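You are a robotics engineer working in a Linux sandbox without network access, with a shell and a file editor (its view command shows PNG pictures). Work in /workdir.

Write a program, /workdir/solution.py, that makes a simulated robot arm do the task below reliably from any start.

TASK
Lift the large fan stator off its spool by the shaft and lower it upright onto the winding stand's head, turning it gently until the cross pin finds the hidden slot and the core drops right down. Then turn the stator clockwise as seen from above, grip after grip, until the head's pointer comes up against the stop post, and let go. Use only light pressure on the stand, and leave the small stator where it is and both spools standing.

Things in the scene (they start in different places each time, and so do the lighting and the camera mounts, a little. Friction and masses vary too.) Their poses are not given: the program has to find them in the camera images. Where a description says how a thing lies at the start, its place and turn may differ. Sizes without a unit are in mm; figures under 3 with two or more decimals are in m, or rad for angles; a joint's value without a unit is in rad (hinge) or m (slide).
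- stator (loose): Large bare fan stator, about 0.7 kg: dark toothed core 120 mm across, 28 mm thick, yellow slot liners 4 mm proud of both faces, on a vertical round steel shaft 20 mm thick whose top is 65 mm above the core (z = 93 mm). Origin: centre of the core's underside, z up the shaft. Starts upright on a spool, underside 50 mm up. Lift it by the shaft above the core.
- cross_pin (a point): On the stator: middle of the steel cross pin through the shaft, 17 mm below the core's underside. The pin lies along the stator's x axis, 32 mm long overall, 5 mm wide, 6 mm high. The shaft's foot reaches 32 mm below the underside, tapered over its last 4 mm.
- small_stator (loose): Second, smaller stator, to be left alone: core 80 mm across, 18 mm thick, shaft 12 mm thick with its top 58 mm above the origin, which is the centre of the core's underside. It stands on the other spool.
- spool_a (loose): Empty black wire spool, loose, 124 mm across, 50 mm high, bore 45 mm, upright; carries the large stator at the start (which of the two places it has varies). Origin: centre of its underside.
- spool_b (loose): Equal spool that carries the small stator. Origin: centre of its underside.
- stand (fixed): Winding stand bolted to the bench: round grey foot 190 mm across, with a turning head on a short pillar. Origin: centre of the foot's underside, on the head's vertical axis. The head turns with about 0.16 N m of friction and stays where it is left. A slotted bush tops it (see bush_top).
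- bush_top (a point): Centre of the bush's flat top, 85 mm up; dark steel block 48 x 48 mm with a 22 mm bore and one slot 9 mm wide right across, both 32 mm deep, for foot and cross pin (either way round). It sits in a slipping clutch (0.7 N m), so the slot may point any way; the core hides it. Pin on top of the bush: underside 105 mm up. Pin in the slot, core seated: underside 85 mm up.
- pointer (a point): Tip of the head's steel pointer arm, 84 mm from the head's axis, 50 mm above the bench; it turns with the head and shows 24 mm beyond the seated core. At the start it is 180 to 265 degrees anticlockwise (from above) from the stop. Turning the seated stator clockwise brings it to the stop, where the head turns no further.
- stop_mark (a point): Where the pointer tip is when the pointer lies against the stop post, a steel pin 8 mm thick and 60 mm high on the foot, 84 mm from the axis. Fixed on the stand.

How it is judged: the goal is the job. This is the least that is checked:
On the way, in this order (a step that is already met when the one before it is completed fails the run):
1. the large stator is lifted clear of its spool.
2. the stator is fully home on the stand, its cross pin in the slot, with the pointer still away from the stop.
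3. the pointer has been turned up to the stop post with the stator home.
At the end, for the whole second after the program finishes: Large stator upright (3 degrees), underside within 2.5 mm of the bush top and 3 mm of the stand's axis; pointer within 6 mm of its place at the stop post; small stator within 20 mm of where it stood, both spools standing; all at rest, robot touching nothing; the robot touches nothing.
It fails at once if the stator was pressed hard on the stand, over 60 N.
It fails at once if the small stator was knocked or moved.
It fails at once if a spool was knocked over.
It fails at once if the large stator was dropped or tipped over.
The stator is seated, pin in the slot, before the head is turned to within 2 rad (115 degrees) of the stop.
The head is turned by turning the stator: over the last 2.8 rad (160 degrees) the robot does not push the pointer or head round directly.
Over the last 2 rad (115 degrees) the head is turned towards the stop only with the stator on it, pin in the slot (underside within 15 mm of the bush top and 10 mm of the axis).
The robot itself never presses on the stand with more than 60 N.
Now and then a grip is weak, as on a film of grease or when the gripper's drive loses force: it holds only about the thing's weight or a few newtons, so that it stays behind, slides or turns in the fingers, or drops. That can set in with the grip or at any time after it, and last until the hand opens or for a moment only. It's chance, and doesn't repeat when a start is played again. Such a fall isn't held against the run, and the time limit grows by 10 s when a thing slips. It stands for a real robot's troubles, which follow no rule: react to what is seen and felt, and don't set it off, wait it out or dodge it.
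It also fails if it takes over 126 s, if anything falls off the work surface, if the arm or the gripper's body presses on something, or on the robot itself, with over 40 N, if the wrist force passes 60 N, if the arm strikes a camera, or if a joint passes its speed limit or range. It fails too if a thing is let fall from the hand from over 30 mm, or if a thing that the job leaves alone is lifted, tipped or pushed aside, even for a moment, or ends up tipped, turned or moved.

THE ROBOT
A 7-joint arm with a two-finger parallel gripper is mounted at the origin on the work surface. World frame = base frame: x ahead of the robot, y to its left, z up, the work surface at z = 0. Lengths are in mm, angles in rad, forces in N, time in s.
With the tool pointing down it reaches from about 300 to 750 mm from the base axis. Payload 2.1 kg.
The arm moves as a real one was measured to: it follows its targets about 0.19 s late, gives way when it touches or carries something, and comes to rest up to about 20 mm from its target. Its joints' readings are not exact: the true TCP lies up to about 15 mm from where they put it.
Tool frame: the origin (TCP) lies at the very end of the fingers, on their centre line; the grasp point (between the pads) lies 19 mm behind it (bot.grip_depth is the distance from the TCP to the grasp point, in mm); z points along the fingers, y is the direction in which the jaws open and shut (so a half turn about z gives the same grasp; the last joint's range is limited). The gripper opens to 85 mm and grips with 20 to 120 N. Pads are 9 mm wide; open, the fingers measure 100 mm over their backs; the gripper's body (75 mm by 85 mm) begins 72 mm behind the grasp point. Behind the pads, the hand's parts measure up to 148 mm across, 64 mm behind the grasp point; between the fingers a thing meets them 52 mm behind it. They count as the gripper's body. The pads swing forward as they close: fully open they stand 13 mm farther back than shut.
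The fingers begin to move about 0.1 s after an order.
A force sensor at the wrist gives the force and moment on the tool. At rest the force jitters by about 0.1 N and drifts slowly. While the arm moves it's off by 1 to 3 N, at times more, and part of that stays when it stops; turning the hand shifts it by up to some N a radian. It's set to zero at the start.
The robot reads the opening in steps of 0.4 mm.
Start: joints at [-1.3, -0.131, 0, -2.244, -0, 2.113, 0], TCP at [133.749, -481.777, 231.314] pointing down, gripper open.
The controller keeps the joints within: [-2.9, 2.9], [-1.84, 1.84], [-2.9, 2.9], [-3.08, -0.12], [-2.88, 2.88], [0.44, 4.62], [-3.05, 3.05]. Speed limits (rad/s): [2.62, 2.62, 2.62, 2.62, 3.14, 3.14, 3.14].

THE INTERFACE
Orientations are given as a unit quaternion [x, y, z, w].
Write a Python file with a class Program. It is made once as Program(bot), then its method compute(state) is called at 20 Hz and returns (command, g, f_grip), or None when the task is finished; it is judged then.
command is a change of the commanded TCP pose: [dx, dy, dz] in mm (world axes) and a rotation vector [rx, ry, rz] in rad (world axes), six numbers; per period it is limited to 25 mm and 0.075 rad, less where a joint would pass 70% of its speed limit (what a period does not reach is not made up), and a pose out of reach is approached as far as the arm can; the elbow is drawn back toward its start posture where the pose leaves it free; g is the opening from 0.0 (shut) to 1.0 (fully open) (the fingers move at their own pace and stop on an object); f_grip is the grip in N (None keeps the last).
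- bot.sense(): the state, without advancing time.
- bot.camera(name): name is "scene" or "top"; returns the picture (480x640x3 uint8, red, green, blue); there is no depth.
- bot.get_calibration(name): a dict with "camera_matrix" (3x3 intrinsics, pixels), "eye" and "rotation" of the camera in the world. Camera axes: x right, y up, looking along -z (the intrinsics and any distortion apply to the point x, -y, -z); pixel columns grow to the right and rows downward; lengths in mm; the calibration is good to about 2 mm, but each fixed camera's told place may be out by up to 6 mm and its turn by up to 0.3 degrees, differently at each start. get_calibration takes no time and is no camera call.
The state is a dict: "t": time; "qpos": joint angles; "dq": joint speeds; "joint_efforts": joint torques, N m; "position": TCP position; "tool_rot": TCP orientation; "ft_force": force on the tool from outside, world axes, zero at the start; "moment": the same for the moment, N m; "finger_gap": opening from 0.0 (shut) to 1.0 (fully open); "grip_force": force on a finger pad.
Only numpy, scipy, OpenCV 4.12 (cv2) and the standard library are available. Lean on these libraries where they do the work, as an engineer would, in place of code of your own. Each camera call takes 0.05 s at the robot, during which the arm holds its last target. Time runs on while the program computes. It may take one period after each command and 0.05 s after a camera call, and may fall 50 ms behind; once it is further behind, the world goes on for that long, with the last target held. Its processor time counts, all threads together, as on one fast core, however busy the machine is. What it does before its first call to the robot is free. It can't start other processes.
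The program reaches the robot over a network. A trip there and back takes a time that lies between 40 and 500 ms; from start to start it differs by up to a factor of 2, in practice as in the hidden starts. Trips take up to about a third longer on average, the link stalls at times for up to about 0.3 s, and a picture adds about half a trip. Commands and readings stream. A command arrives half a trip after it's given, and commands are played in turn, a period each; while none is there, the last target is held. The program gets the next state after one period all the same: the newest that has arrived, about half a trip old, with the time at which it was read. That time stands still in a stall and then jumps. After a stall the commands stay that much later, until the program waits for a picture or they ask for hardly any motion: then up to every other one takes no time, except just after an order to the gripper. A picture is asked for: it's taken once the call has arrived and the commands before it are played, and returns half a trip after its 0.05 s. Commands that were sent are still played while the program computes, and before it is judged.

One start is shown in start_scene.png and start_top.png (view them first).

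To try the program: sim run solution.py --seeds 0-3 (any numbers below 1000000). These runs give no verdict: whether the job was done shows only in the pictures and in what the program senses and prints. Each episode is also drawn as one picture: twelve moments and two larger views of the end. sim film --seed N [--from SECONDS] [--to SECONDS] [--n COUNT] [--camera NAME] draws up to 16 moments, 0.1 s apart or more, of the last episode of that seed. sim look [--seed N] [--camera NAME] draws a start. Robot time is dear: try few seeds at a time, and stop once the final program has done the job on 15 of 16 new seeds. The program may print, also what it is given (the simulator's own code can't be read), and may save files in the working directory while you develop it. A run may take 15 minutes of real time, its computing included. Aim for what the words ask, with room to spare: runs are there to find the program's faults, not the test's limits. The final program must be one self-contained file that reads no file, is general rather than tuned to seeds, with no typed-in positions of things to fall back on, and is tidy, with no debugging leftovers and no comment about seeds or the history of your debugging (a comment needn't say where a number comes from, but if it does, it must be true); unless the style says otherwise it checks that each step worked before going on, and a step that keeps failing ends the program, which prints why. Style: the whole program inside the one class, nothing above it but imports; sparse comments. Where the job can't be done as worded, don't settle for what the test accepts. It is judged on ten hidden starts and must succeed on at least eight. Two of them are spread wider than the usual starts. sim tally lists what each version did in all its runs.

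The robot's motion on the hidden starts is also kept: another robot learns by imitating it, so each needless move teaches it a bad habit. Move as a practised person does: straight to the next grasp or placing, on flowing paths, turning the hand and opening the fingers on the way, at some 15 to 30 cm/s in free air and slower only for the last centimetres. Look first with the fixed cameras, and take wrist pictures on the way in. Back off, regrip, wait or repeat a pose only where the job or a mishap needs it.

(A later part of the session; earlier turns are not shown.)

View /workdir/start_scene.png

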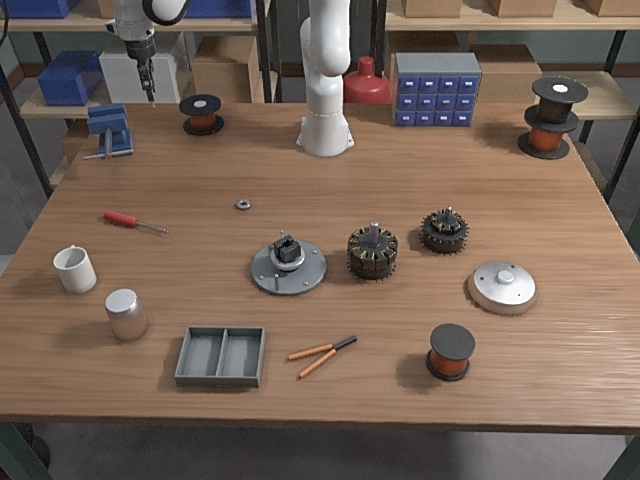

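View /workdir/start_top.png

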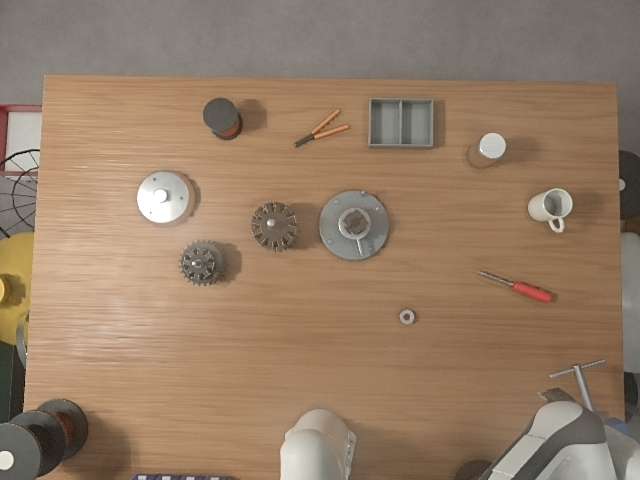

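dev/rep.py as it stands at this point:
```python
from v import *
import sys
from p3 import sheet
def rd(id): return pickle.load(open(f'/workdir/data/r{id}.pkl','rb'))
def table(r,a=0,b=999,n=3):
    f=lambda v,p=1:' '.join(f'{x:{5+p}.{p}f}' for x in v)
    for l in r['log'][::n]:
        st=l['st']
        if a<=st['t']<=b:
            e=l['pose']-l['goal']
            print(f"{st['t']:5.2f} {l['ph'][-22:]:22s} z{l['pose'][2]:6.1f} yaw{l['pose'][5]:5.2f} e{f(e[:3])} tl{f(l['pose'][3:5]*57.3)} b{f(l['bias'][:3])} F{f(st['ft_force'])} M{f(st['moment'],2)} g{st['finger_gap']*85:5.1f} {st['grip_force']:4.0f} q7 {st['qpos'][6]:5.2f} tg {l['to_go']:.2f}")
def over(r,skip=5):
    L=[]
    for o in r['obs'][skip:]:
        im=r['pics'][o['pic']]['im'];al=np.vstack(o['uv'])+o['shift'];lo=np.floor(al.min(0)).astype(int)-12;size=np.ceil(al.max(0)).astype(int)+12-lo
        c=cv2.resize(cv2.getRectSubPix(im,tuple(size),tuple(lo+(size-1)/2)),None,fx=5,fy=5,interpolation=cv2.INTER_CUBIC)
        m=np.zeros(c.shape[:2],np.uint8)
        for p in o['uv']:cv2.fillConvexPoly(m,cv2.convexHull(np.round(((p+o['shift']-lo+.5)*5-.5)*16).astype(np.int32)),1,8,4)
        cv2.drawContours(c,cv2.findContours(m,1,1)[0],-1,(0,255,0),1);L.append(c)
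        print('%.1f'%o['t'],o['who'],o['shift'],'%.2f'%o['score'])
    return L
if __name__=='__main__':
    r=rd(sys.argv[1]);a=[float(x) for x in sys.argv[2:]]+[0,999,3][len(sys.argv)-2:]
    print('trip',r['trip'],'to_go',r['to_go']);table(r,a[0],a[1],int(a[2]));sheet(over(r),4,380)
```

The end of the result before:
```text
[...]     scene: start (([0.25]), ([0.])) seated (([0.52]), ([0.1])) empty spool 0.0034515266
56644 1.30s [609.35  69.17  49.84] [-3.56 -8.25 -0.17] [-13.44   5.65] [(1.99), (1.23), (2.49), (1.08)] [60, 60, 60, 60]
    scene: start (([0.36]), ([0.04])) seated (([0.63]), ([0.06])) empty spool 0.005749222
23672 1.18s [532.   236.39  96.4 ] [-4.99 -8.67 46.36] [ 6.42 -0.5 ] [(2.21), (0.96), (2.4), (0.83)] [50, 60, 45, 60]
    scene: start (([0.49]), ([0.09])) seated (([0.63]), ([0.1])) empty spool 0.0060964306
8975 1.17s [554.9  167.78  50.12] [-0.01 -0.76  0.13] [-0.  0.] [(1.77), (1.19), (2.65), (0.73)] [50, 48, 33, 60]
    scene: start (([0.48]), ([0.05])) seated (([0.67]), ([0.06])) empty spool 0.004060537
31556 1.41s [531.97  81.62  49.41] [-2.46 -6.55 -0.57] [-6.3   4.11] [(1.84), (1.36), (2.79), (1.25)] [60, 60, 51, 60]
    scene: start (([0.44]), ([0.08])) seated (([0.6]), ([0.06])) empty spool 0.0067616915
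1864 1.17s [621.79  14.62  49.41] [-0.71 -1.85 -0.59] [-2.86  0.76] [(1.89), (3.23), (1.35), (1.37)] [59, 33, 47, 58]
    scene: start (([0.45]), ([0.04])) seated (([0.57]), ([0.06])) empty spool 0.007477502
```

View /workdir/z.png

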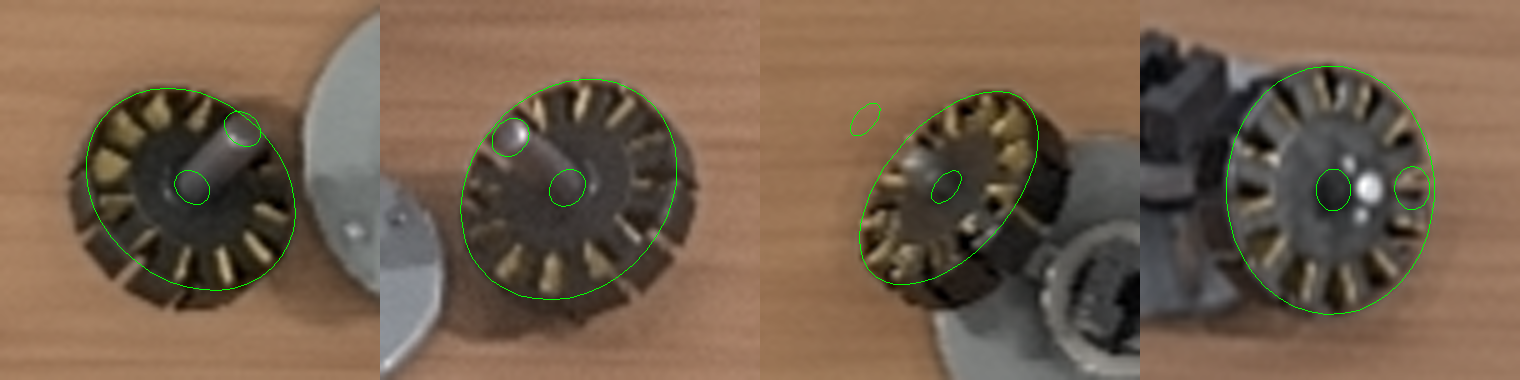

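```bash
cd /workdir/dev; python3 - <<'E'
from rep import *
for id in(78100,23672,8975,31556,1864,47687):
    r=rd(id if id not in(78100,47687) else 1864);L=r['log'];f=np.array([l['st']['ft_force'] for l in L]);i=f[:,2].argmax();m=np.array([l['st']['moment'][2] for l in L]);w=[k for k,l in enumerate(L) if l['ph']=='wind/spin'];j=np.argmax(m>.4)
    print(id,f[i],L[i]['ph'],L[i]['st']['t'],'run torque',np.percentile(m[w],[15,50,85]),'tg at stop %.2f'%L[j]['to_go'],'q7',min(l['st']['qpos'][6] for l in L),max(l['st']['qpos'][6] for l in L))
table(rd(23672),12,27,3)
E
```

```text
78100 [-4.02  0.83 10.73] pick/grip/until 7.9167 run torque [0.17 0.19 0.21] tg at stop -0.06 q7 -2.858886658614726 2.162237743504072
23672 [-3.28  0.88  7.99] wind/spin 20.3667 run torque [0.04 0.19 0.2 ] tg at stop -0.12 q7 -2.8829646858805718 2.8976244670126654
8975 [-5.89  0.94  7.42] pick/grip/until 8.975 run torque [0.14 0.18 0.2 ] tg at stop -0.05 q7 -2.8799080211927235 2.904921520083935
31556 [-1.56  0.8   6.11] seat/find_slot/spin 20.1667 run torque [0.16 0.2  0.22] tg at stop -0.15 q7 -2.866890473296978 1.5928242801454042
1864 [-4.02  0.83 10.73] pick/grip/until 7.9167 run torque [0.17 0.19 0.21] tg at stop -0.06 q7 -2.858886658614726 2.162237743504072
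47687 [-4.02  0.83 10.73] pick/grip/until 7.9167 run torque [0.17 0.19 0.21] tg at stop -0.06 q7 -2.858886658614726 2.162237743504072
12.09 carry                  z 161.4 yaw 2.12 e  -0.6  119.5    7.4 tl   1.8    0.6 b   0.7   -3.1   -4.6 F   1.0    0.5   -5.5 M  -0.19    0.15    0.04 g 17.5   78 q7 -2.42 tg 3.23
12.24 carry                  z 162.5 yaw 2.20 e  -3.5   88.5    8.5 tl   1.4    0.3 b   0.7   -3.1   -4.6 F   1.0   -0.6   -4.0 M  -0.18    0.10    0.04 g 17.5   78 q7 -2.56 tg 3.23
12.39 carry/settle/until     z 162.3 yaw 2.27 e  -3.3   50.9    8.3 tl   1.0    0.1 b   0.7   -3.1   -4.6 F   1.5   -2.1   -5.0 M  -0.29    0.03    0.03 g 17.5   78 q7 -2.70 tg 3.23
12.53 carry/settle/until     z 160.3 yaw 2.31 e  -4.3   23.4    6.3 tl   0.9    0.2 b   0.7   -3.0   -4.6 F   0.6   -2.7   -6.6 M  -0.38    0.10    0.02 g 17.5   78 q7 -2.80 tg 3.23
12.69 carry/settle/until     z 157.9 yaw 2.34 e  -5.1    3.2    3.9 tl   0.8    0.4 b   0.6   -3.0   -4.5 F   0.3   -2.0   -6.5 M  -0.37    0.08    0.02 g 17.5   78 q7 -2.87 tg 3.23
12.83 carry/settle/until     z 157.1 yaw 2.35 e  -4.3   -0.9    3.1 tl   0.8    0.5 b  -0.7   -3.6   -3.8 F   0.5   -1.2   -6.1 M  -0.28    0.05    0.00 g 17.5   78 q7 -2.88 tg 3.23
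13.47 insert                 z 156.7 yaw 2.36 e   0.2    0.3    0.9 tl   1.1    0.4 b  -2.0    0.1   -0.7 F   0.5   -0.9   -5.9 M  -0.18    0.04    0.03 g 17.5   78 q7 -2.88 tg 3.23
13.62 insert                 z 156.7 yaw 2.36 e   1.0    1.4    5.9 tl   1.1    0.3 b  -1.9    0.2   -0.7 F   0.5   -1.1   -6.1 M  -0.17    0.04    0.03 g 17.5   78 q7 -2.88 tg 3.23
13.76 insert                 z 156.7 yaw 2.36 e   2.0    3.0   13.6 tl   1.1    0.3 b  -1.9    0.2   -0.7 F   0.5   -1.1   -6.2 M  -0.19    0.05    0.03 g 17.5   78 q7 -2.88 tg 3.23
13.93 insert                 z 156.6 yaw 2.36 e   2.5    3.9   19.9 tl   1.1    0.3 b  -1.8    0.4   -0.4 F   0.5   -0.8   -6.1 M  -0.19    0.04    0.02 g 17.5   78 q7 -2.88 tg 3.23
14.06 insert                 z 155.8 yaw 2.36 e   2.6    3.8   24.3 tl   1.1    0.3 b  -1.6    0.8    0.6 F   0.5   -1.0   -6.0 M  -0.15    0.03    0.03 g 17.5   78 q7 -2.88 tg 3.23
14.22 insert                 z 150.4 yaw 2.37 e   1.8    1.4   24.0 tl   0.6    0.2 b  -1.3    0.9    1.8 F   0.3   -0.2   -5.4 M  -0.18    0.04    0.03 g 17.5   78 q7 -2.88 tg 3.23
14.38 insert                 z 141.6 yaw 2.37 e   0.1    0.1   20.1 tl   0.2    0.1 b  -1.4    0.7    2.5 F   0.7   -1.2   -6.7 M  -0.15    0.09    0.03 g 17.5   78 q7 -2.88 tg 3.23
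14.53 insert                 z 134.1 yaw 2.37 e  -0.7    0.2   17.1 tl   0.2    0.1 b  -1.6    0.7    2.7 F   0.3   -0.5   -5.7 M  -0.14    0.08    0.01 g 17.5   78 q7 -2.88 tg 3.23
14.67 insert                 z 128.3 yaw 2.37 e  -0.7    0.2   15.8 tl   0.2    0.1 b  -1.8    0.8    2.9 F   0.4   -0.6   -5.9 M  -0.13    0.07    0.01 g 17.5   78 q7 -2.88 tg 3.23
14.80 insert                 z 123.3 yaw 2.37 e  -0.8    0.3   15.1 tl   0.1    0.1 b  -1.9    0.8    3.1 F   0.3   -1.3   -6.1 M  -0.14    0.08    0.03 g 17.5   78 q7 -2.88 tg 3.23
14.97 insert                 z 117.3 yaw 2.37 e  -0.6    0.5   11.8 tl   0.1    0.0 b  -2.0    0.9    3.1 F   0.8   -0.7   -5.4 M  -0.14    0.09    0.03 g 17.5   78 q7 -2.88 tg 3.23
15.12 insert                 z 113.0 yaw 2.37 e  -0.4    0.5    8.0 tl   0.1    0.0 b  -2.0    0.9    3.1 F   0.2   -0.6   -6.1 M  -0.14    0.08    0.01 g 17.5   78 q7 -2.88 tg 3.23
15.26 find_slot/spin         z 108.9 yaw 2.37 e  -0.7    0.3    4.4 tl   0.1    0.0 b  -2.0    0.9    3.1 F  -0.4   -0.6   -6.0 M  -0.12    0.11    0.01 g 17.5   78 q7 -2.88 tg 3.23
15.42 find_slot/spin         z 104.6 yaw 2.37 e  -0.6    0.5    0.8 tl   0.2    0.0 b  -2.0    0.9    3.1 F  -1.2    0.2    1.1 M   0.07    0.44    0.03 g 17.5   79 q7 -2.88 tg 3.23
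15.57 find_slot/spin         z 104.6 yaw 2.37 e  -0.4    0.3    0.8 tl   0.2   -0.0 b  -2.0    0.9    3.1 F  -1.6    0.1   -0.1 M   0.09    0.77    0.04 g 17.5   79 q7 -2.88 tg 3.23
15.72 find_slot/spin         z 104.6 yaw 2.37 e  -0.3    0.3    0.8 tl   0.2   -0.0 b  -2.0    0.9    3.1 F  -1.5    0.0   -0.0 M   0.08    0.72    0.05 g 17.5   79 q7 -2.88 tg 3.23
15.88 find_slot/spin         z 104.5 yaw 2.32 e  -0.4    0.4    0.7 tl   0.2   -0.0 b  -2.0    0.9    3.1 F  -0.6   -1.0    0.5 M  -0.19    0.45    0.04 g 17.5   79 q7 -2.83 tg 3.23
16.02 find_slot/spin         z 104.4 yaw 2.23 e  -0.4    0.6    0.6 tl   0.2   -0.0 b  -2.0    0.9    3.1 F  -0.2   -0.8    2.9 M  -0.17    0.23    0.05 g 17.5   79 q7 -2.74 tg 3.23
16.18 find_slot/spin         z 104.4 yaw 2.12 e  -0.3    0.6    0.0 tl   0.1   -0.1 b  -2.0    0.9    3.1 F  -0.2   -1.0    3.1 M  -0.12    0.16    0.06 g 17.5   79 q7 -2.63 tg 3.23
16.32 find_slot/spin         z 104.4 yaw 2.00 e  -0.3    0.4   -0.5 tl   0.1   -0.1 b  -2.0    0.9    3.1 F   0.4   -0.6    3.3 M  -0.07    0.06    0.05 g 17.5   79 q7 -2.51 tg 3.23
16.47 find_slot/spin         z 104.4 yaw 1.89 e  -0.3    0.3   -1.1 tl   0.1   -0.1 b  -2.0    0.9    3.1 F   1.4    0.0    3.7 M   0.02    0.05    0.07 g 17.5   79 q7 -2.39 tg 3.23
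16.62 find_slot/spin         z 104.4 yaw 1.76 e  -0.4    0.3   -1.6 tl   0.1   -0.1 b  -2.0    0.9    3.1 F   0.4   -0.3    3.0 M  -0.03    0.00    0.03 g 17.5   79 q7 -2.27 tg 3.23
16.77 find_slot/spin         z 104.4 yaw 1.65 e  -0.7    0.2   -2.1 tl   0.1   -0.2 b  -2.0    0.9    3.1 F   0.1   -0.5    4.1 M  -0.10   -0.16    0.06 g 17.5   79 q7 -2.15 tg 3.23
16.93 find_slot/spin         z 104.4 yaw 1.52 e  -0.7    0.5   -2.7 tl   0.1   -0.2 b  -2.0    0.9    3.1 F   1.0   -0.9    3.5 M  -0.14   -0.09    0.05 g 17.5   79 q7 -2.03 tg 3.23
17.07 find_slot/spin         z 104.4 yaw 1.40 e  -0.8    0.5   -3.3 tl   0.1   -0.2 b  -2.0    0.9    3.1 F   1.9   -1.3    2.1 M  -0.24   -0.23    0.04 g 17.5   79 q7 -1.91 tg 3.23
17.22 find_slot/spin         z 104.5 yaw 1.29 e  -1.1    0.7   -3.3 tl   0.0   -0.3 b  -2.0    0.9    3.1 F   3.2   -1.5   -0.4 M  -0.29   -0.62    0.03 g 17.5   79 q7 -1.80 tg 3.23
17.38 find_slot/spin         z 104.5 yaw 1.16 e  -1.4    1.1   -3.3 tl   0.0   -0.3 b  -2.0    0.9    3.1 F   2.1   -1.6    0.8 M  -0.38   -0.59    0.05 g 17.5   79 q7 -1.67 tg 3.23
17.52 find_slot/spin         z 104.6 yaw 1.05 e  -1.4    1.1   -3.2 tl   0.0   -0.3 b  -2.0    0.9    3.1 F   2.0   -1.9    0.1 M  -0.35   -0.49    0.07 g 17.5   79 q7 -1.55 tg 3.23
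17.67 find_slot/spin         z 104.6 yaw 0.93 e  -1.2    1.1   -3.2 tl  -0.0   -0.4 b  -2.0    0.9    3.1 F   1.1   -1.7   -1.2 M  -0.33   -0.45    0.05 g 17.5   79 q7 -1.43 tg 3.23
17.82 find_slot/spin         z 104.6 yaw 0.80 e  -0.5    0.8   -3.2 tl  -0.1   -0.4 b  -2.0    0.9    3.1 F  -0.0   -1.8   -0.6 M  -0.42   -0.12    0.05 g 17.5   79 q7 -1.31 tg 3.23
17.98 find_slot/spin         z 104.6 yaw 0.68 e  -0.2    0.5   -3.2 tl  -0.2   -0.4 b  -2.0    0.9    3.1 F   1.0   -1.9   -0.5 M  -0.43   -0.07    0.05 g 17.5   79 q7 -1.19 tg 3.23
18.12 find_slot/spin         z 104.6 yaw 0.57 e   0.0    0.0   -3.2 tl  -0.2   -0.5 b  -2.0    0.9    3.1 F   1.0   -1.4    0.5 M  -0.39   -0.08    0.04 g 17.5   79 q7 -1.08 tg 3.23
18.27 find_slot/spin         z 104.6 yaw 0.44 e   0.3   -0.2   -3.2 tl  -0.2   -0.5 b  -2.0    0.9    3.1 F  -0.3   -0.9    0.5 M  -0.27    0.01    0.05 g 17.5   79 q7 -0.95 tg 3.23
18.42 find_slot/spin         z 104.5 yaw 0.33 e   0.3   -0.3   -3.3 tl  -0.3   -0.5 b  -2.0    0.9    3.1 F   0.9   -1.1    0.8 M  -0.21   -0.02    0.03 g 17.5   79 q7 -0.84 tg 3.23
18.57 find_slot/spin         z 104.5 yaw 0.21 e   0.3   -0.6   -3.3 tl  -0.3   -0.5 b  -2.0    0.9    3.1 F   1.5   -0.9   -0.0 M  -0.20    0.02    0.04 g 17.5   79 q7 -0.72 tg 3.23
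18.73 find_slot/spin         z 104.3 yaw 0.08 e   0.3   -0.8   -3.5 tl  -0.4   -0.5 b  -2.0    0.9    3.1 F   0.6   -1.4    0.0 M  -0.19   -0.10    0.03 g 17.5   79 q7 -0.59 tg 3.23
18.88 find_slot/spin         z 100.6 yaw-0.04 e  -0.8    0.3   -6.8 tl  -0.3   -0.2 b  -2.0    0.9    3.1 F   2.5   -1.9   -4.7 M  -0.64   -1.19    0.01 g 17.5   78 q7 -0.47 tg 3.23
19.01 find_slot/spin         z  97.2 yaw-0.14 e  -0.7   -0.2   -0.5 tl  -0.3    0.1 b  -2.0    0.9    3.1 F   2.2   -0.8   -5.8 M  -0.34   -0.91    0.02 g 17.5   78 q7 -0.36 tg 3.23
19.17 find_slot/spin         z  96.0 yaw-0.26 e  -0.6   -0.3    8.1 tl  -0.3    0.2 b  -2.0    0.9    3.1 F   0.7   -0.6   -4.6 M   0.01   -0.53    0.19 g 17.5   78 q7 -0.24 tg 3.11
19.32 find_slot/spin         z  96.0 yaw-0.39 e  -0.7   -0.2   11.8 tl  -0.3    0.2 b  -2.0    0.9    3.1 F   1.8   -1.3   -5.0 M  -0.23   -0.61    0.19 g 17.5   78 q7 -0.12 tg 2.98
19.48 find_slot/spin         z  95.2 yaw-0.50 e  -0.3   -0.6   11.7 tl  -0.4    0.2 b  -2.0    0.9    3.1 F   0.2    0.2   -2.8 M   0.03    0.03    0.16 g 17.5   78 q7 -0.01 tg 2.88
19.62 wind/spin              z  88.3 yaw-0.54 e  -0.4   -0.7    5.5 tl  -0.6    0.0 b  -2.0    0.9    3.1 F   1.3    2.1   -3.9 M   0.40   -0.37    0.15 g 17.5   79 q7  0.03 tg 2.83
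19.77 wind/spin              z  84.5 yaw-0.54 e   0.4   -1.2    2.1 tl  -0.7   -0.2 b  -2.0    0.9    3.1 F  -2.6    1.9    5.3 M   0.53    0.79    0.15 g 17.5   79 q7  0.03 tg 2.83
19.92 wind/spin              z  84.5 yaw-0.54 e   0.6   -1.2    1.0 tl  -0.7   -0.2 b  -2.0    0.9    3.1 F  -2.3    1.5    6.4 M   0.57    0.79    0.16 g 17.5   80 q7  0.03 tg 2.83
20.07 wind/spin              z  84.5 yaw-0.54 e   0.9   -1.1   -0.5 tl  -0.6   -0.2 b  -2.0    0.9    3.1 F  -2.9    1.4    7.2 M   0.54    0.85    0.17 g 17.5   80 q7  0.04 tg 2.83
20.23 wind/spin              z  84.5 yaw-0.58 e   1.3   -1.2   -2.0 tl  -0.6   -0.2 b  -2.0    0.9    3.1 F  -3.2    1.3    7.5 M   0.40    0.97    0.20 g 17.5   80 q7  0.07 tg 2.80
20.37 wind/spin              z  84.5 yaw-0.65 e   1.7   -1.2   -3.5 tl  -0.7   -0.2 b  -2.0    0.9    3.1 F  -3.3    0.9    8.0 M   0.27    1.13    0.20 g 17.5   80 q7  0.14 tg 2.72
20.52 wind/spin              z  84.5 yaw-0.80 e   2.3   -1.4   -5.0 tl  -0.7   -0.2 b  -2.0    0.9    3.1 F  -4.2    0.8    7.3 M   0.06    1.33    0.20 g 17.5   80 q7  0.29 tg 2.58
20.67 wind/spin              z  84.6 yaw-0.97 e   1.9   -1.3   -6.2 tl  -0.7   -0.1 b  -2.0    0.9    3.1 F  -3.8   -0.0    5.1 M   0.22    1.10    0.20 g 17.5   79 q7  0.46 tg 2.41
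20.82 wind/spin              z  84.7 yaw-1.16 e   2.3   -1.5   -7.0 tl  -0.7    0.0 b  -2.0    0.9    3.1 F  -3.5    0.3    2.2 M   0.36    0.87    0.20 g 17.5   79 q7  0.65 tg 2.22
20.98 wind/spin              z  84.8 yaw-1.36 e   2.2   -1.3   -7.4 tl  -0.7    0.2 b  -2.0    0.9    3.1 F  -2.1    1.0    3.3 M   0.40    0.72    0.20 g 17.5   79 q7  0.85 tg 2.02
21.12 wind/spin              z  84.8 yaw-1.55 e   2.2   -1.5   -8.0 tl  -0.7    0.3 b  -2.0    0.9    3.1 F  -1.4    2.3    2.6 M   0.45    0.65    0.19 g 17.5   79 q7  1.03 tg 1.83
21.26 wind/spin              z  84.9 yaw-1.73 e   2.1   -1.5   -8.3 tl  -0.7    0.5 b  -2.0    0.9    3.1 F  -1.0    2.6    2.6 M   0.51    0.55    0.18 g 17.5   79 q7  1.21 tg 1.65
21.42 wind/spin              z  84.9 yaw-1.93 e   1.9   -2.0   -8.6 tl  -0.7    0.7 b  -2.0    0.9    3.1 F  -1.3    2.4    2.3 M   0.60    0.55    0.20 g 17.5   79 q7  1.42 tg 1.45
21.57 wind/spin              z  85.0 yaw-2.14 e   1.8   -2.1   -8.6 tl  -0.7    0.8 b  -2.0    0.9    3.1 F  -2.6    3.4    2.6 M   0.67    0.57    0.19 g 17.5   79 q7  1.62 tg 1.24
21.72 wind/spin              z  85.0 yaw-2.32 e   1.9   -2.4   -8.7 tl  -0.7    1.0 b  -2.0    0.9    3.1 F  -2.4    2.1    1.8 M   0.78    0.58    0.20 g 17.5   79 q7  1.81 tg 1.06
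21.88 wind/spin              z  85.0 yaw-2.53 e   2.0   -2.4   -8.9 tl  -0.6    1.1 b  -2.0    0.9    3.1 F  -1.5    2.8    2.1 M   0.76    0.63    0.21 g 17.5   79 q7  2.01 tg 0.85
22.02 wind/spin              z  85.1 yaw-2.71 e   2.1   -2.5   -9.2 tl  -0.6    1.2 b  -2.0    0.9    3.1 F  -2.1    1.5    3.1 M   0.75    0.70    0.19 g 17.5   79 q7  2.20 tg 0.67
22.18 wind/spin              z  85.1 yaw-2.91 e   2.3   -2.6   -9.4 tl  -0.5    1.3 b  -2.0    0.9    3.1 F  -1.6    2.4    2.5 M   0.66    0.68    0.19 g 17.5   79 q7  2.40 tg 0.47
22.31 wind/spin              z  85.1 yaw-3.05 e   2.4   -2.8   -9.7 tl  -0.5    1.3 b  -2.0    0.9    3.1 F  -1.9    2.3    1.7 M   0.62    0.63    0.19 g 17.5   79 q7  2.54 tg 0.32
22.47 d/regrip/release/until z  85.1 yaw-3.19 e   2.3   -2.7   -9.7 tl  -0.4    1.3 b  -2.0    0.9    3.1 F  -1.8    2.0    1.9 M   0.65    0.56    0.18 g 17.5   79 q7  2.68 tg 0.19
22.62 d/regrip/release/until z  85.1 yaw-3.28 e   2.3   -2.7   -9.7 tl  -0.4    1.3 b  -2.0    0.9    3.1 F  -1.6    1.8    1.9 M   0.66    0.47    0.17 g 17.5   79 q7  2.77 tg 0.09
22.77 d/regrip/release/until z  85.1 yaw-3.35 e   2.4   -2.6   -9.7 tl  -0.3    1.3 b  -2.0    0.9    3.1 F  -1.2    1.5    1.5 M   0.59    0.45    0.19 g 17.5   79 q7  2.84 tg 0.02
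22.93 wind/regrip/move       z 123.4 yaw-3.40 e   3.0   -2.9   -9.8 tl  -0.3    1.1 b  -1.1    0.1    0.8 F   0.3   -0.5   -0.1 M  -0.10   -0.02    0.02 g 31.1    0 q7  2.88 tg 0.01
23.07 wind/regrip/move       z 123.4 yaw-3.41 e   1.6   -3.2   -8.5 tl  -0.4    1.1 b  -0.4   -1.0   -1.6 F   0.8   -0.7   -0.3 M  -0.12   -0.03    0.02 g 53.3    0 q7  2.89 tg 0.01
23.21 wind/regrip/move       z 123.4 yaw-3.41 e  -0.1   -2.5   -6.4 tl  -0.4    1.1 b   0.0   -1.9   -3.3 F   0.5   -0.6   -0.1 M  -0.11   -0.04    0.01 g 55.3    0 q7  2.90 tg 0.01
23.38 wind/regrip/move       z 123.5 yaw-3.41 e  -1.6   -1.5   -4.3 tl  -0.4    1.1 b   0.4   -2.7   -4.9 F   0.6   -0.7   -0.1 M  -0.10   -0.04    0.02 g 55.3    0 q7  2.90 tg 0.01
23.50 wind/regrip/move       z 124.2 yaw-3.39 e  -2.8   -0.6   -1.6 tl  -0.4    1.0 b   0.7   -3.3   -6.2 F   0.5    0.2   -0.0 M  -0.11   -0.03    0.01 g 55.3    0 q7  2.87 tg 0.01
23.65 wind/regrip/move       z 125.9 yaw-3.27 e  -2.0   -0.9    0.9 tl  -0.5    0.7 b   0.9   -3.9   -6.7 F  -0.9   -0.5   -1.1 M  -0.11   -0.04    0.02 g 55.3    0 q7  2.76 tg 0.01
23.82 wind/regrip/grip/until z 126.3 yaw-3.06 e   0.2   -1.3    1.3 tl  -0.6    0.3 b   1.1   -4.1   -6.7 F   0.5   -0.3   -1.5 M  -0.11   -0.03    0.01 g 55.3    0 q7  2.55 tg 0.01
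23.98 wind/regrip/grip/until z 126.2 yaw-2.87 e   1.4   -1.2    1.2 tl  -0.4   -0.0 b   1.1   -4.1   -6.7 F  -0.1   -1.0    0.1 M  -0.07   -0.02    0.00 g 55.3    0 q7  2.36 tg 0.01
24.12 wind/regrip/grip/until z 126.2 yaw-2.71 e   2.4   -1.3    1.2 tl  -0.3   -0.3 b   1.1   -4.1   -6.7 F   0.6   -1.9   -0.2 M  -0.08   -0.03   -0.01 g 55.3    0 q7  2.19 tg 0.01
24.27 wind/regrip/grip/until z 126.2 yaw-2.64 e   2.9   -1.3    1.2 tl  -0.2   -0.4 b   1.1   -4.1   -6.7 F   0.3   -0.7   -0.1 M  -0.10   -0.03   -0.02 g 49.4    0 q7  2.13 tg 0.01
24.43 wind/regrip/grip/until z 126.2 yaw-2.63 e   3.4   -0.6    1.2 tl  -0.2   -0.5 b   1.1   -4.1   -6.7 F   0.5   -0.0   -0.1 M  -0.07   -0.02    0.00 g 27.1    0 q7  2.11 tg 0.01
24.56 wind/spin              z  84.9 yaw-2.62 e  -0.2    0.3   -0.1 tl  -0.3   -0.2 b   3.7   -2.9   -5.1 F  -0.3    0.1    1.1 M  -0.02    0.14   -0.02 g 17.5   79 q7  2.11 tg 0.01
24.73 wind/spin              z  84.9 yaw-2.62 e  -0.2    0.3   -0.1 tl  -0.3   -0.2 b   3.7   -2.9   -5.1 F  -0.1    0.3    1.3 M   0.09    0.10   -0.01 g 17.5   79 q7  2.11 tg 0.01
24.88 wind/spin              z  84.9 yaw-2.62 e  -0.1    0.3   -0.1 tl  -0.3   -0.2 b   3.7   -2.9   -5.1 F   0.1    0.5    1.4 M   0.06    0.10   -0.01 g 17.5   79 q7  2.11 tg 0.01
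25.02 wind/spin              z  84.9 yaw-2.62 e  -0.2    0.3   -0.1 tl  -0.2   -0.2 b   3.7   -2.9   -5.1 F   0.2    0.7    1.4 M   0.20    0.06    0.02 g 17.5   79 q7  2.11 tg 0.01
25.17 wind/spin              z  84.9 yaw-2.65 e  -0.3    0.1   -0.1 tl  -0.3   -0.2 b   3.7   -2.9   -5.1 F   0.8   -0.5    0.4 M   0.02   -0.07    0.08 g 17.5   79 q7  2.13 tg 0.01
25.32 wind/spin              z  84.9 yaw-2.69 e  -0.4    0.1   -0.1 tl  -0.3   -0.2 b   3.7   -2.9   -5.1 F   1.0   -0.2   -0.4 M  -0.06   -0.15    0.17 g 17.5   79 q7  2.18 tg -0.04
25.48 wind/spin              z  84.9 yaw-2.74 e  -0.4    0.0   -0.1 tl  -0.4   -0.1 b   3.7   -2.9   -5.1 F   1.4   -0.5   -1.2 M  -0.17   -0.26    0.17 g 17.5   79 q7  2.23 tg -0.09
25.62 wind/spin              z  85.0 yaw-2.78 e  -0.5    0.0   -0.1 tl  -0.4   -0.1 b   3.7   -2.9   -5.1 F   1.2   -0.3   -1.2 M  -0.18   -0.28    0.56 g 17.5   79 q7  2.28 tg -0.13
25.77 let_go/release/until   z  85.0 yaw-2.82 e  -0.7   -0.0   -0.0 tl  -0.4   -0.1 b   3.7   -2.9   -5.1 F   1.7   -0.6   -1.5 M  -0.24   -0.41    0.72 g 17.5   78 q7  2.32 tg -0.18
25.93 let_go/release/until   z  85.0 yaw-2.87 e  -0.8   -0.0   -0.0 tl  -0.4   -0.1 b   3.7   -2.9   -5.1 F   1.8   -0.8   -2.4 M  -0.37   -0.50    0.72 g 17.5   78 q7  2.37 tg -0.23
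26.07 let_go/release/until   z  85.0 yaw-2.92 e  -0.9    0.0   -0.0 tl  -0.4   -0.1 b   3.7   -2.9   -5.1 F   1.9   -1.5   -2.6 M  -0.46   -0.60    0.70 g 17.5   78 q7  2.42 tg -0.28
26.22 let_go/release/until   z  84.5 yaw-2.96 e  -1.4    0.2   -0.5 tl  -0.4    0.0 b   3.7   -2.9   -5.1 F   0.3   -0.1   -0.3 M  -0.14    0.02    0.02 g 22.3    0 q7  2.45 tg -0.30
26.38 let_go/move            z 125.8 yaw-2.99 e  -1.0   -0.5   -2.3 tl  -0.3   -0.3 b   3.3   -3.0   -5.3 F   0.6   -0.2    0.2 M  -0.09   -0.04    0.02 g 45.8    0 q7  2.48 tg -0.30
26.52 let_go/move            z 125.7 yaw-2.99 e  -0.8   -0.8  -12.4 tl  -0.3   -0.3 b   3.0   -3.2   -5.5 F   0.8   -0.3   -0.1 M  -0.09   -0.03    0.02 g 55.3    0 q7  2.48 tg -0.30
26.68 let_go/move            z 125.7 yaw-2.99 e   0.1   -0.6  -32.7 tl  -0.2   -0.4 b   2.8   -3.4   -5.7 F   0.7   -0.3    0.1 M  -0.08   -0.04    0.02 g 55.3    0 q7  2.49 tg -0.30
26.82 let_go/move            z 125.7 yaw-2.99 e   1.1   -0.3  -54.9 tl  -0.2   -0.4 b   2.6   -3.4   -6.4 F   0.5   -0.4    0.1 M  -0.10   -0.02   -0.00 g 55.3    0 q7  2.49 tg -0.30
26.97 let_go/move            z 127.3 yaw-2.99 e   2.3   -0.2  -67.0 tl  -0.2   -0.5 b   2.6   -3.4   -7.1 F   0.6   -0.4   -0.5 M  -0.09   -0.02    0.02 g 55.3    0 q7  2.49 tg -0.30
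```

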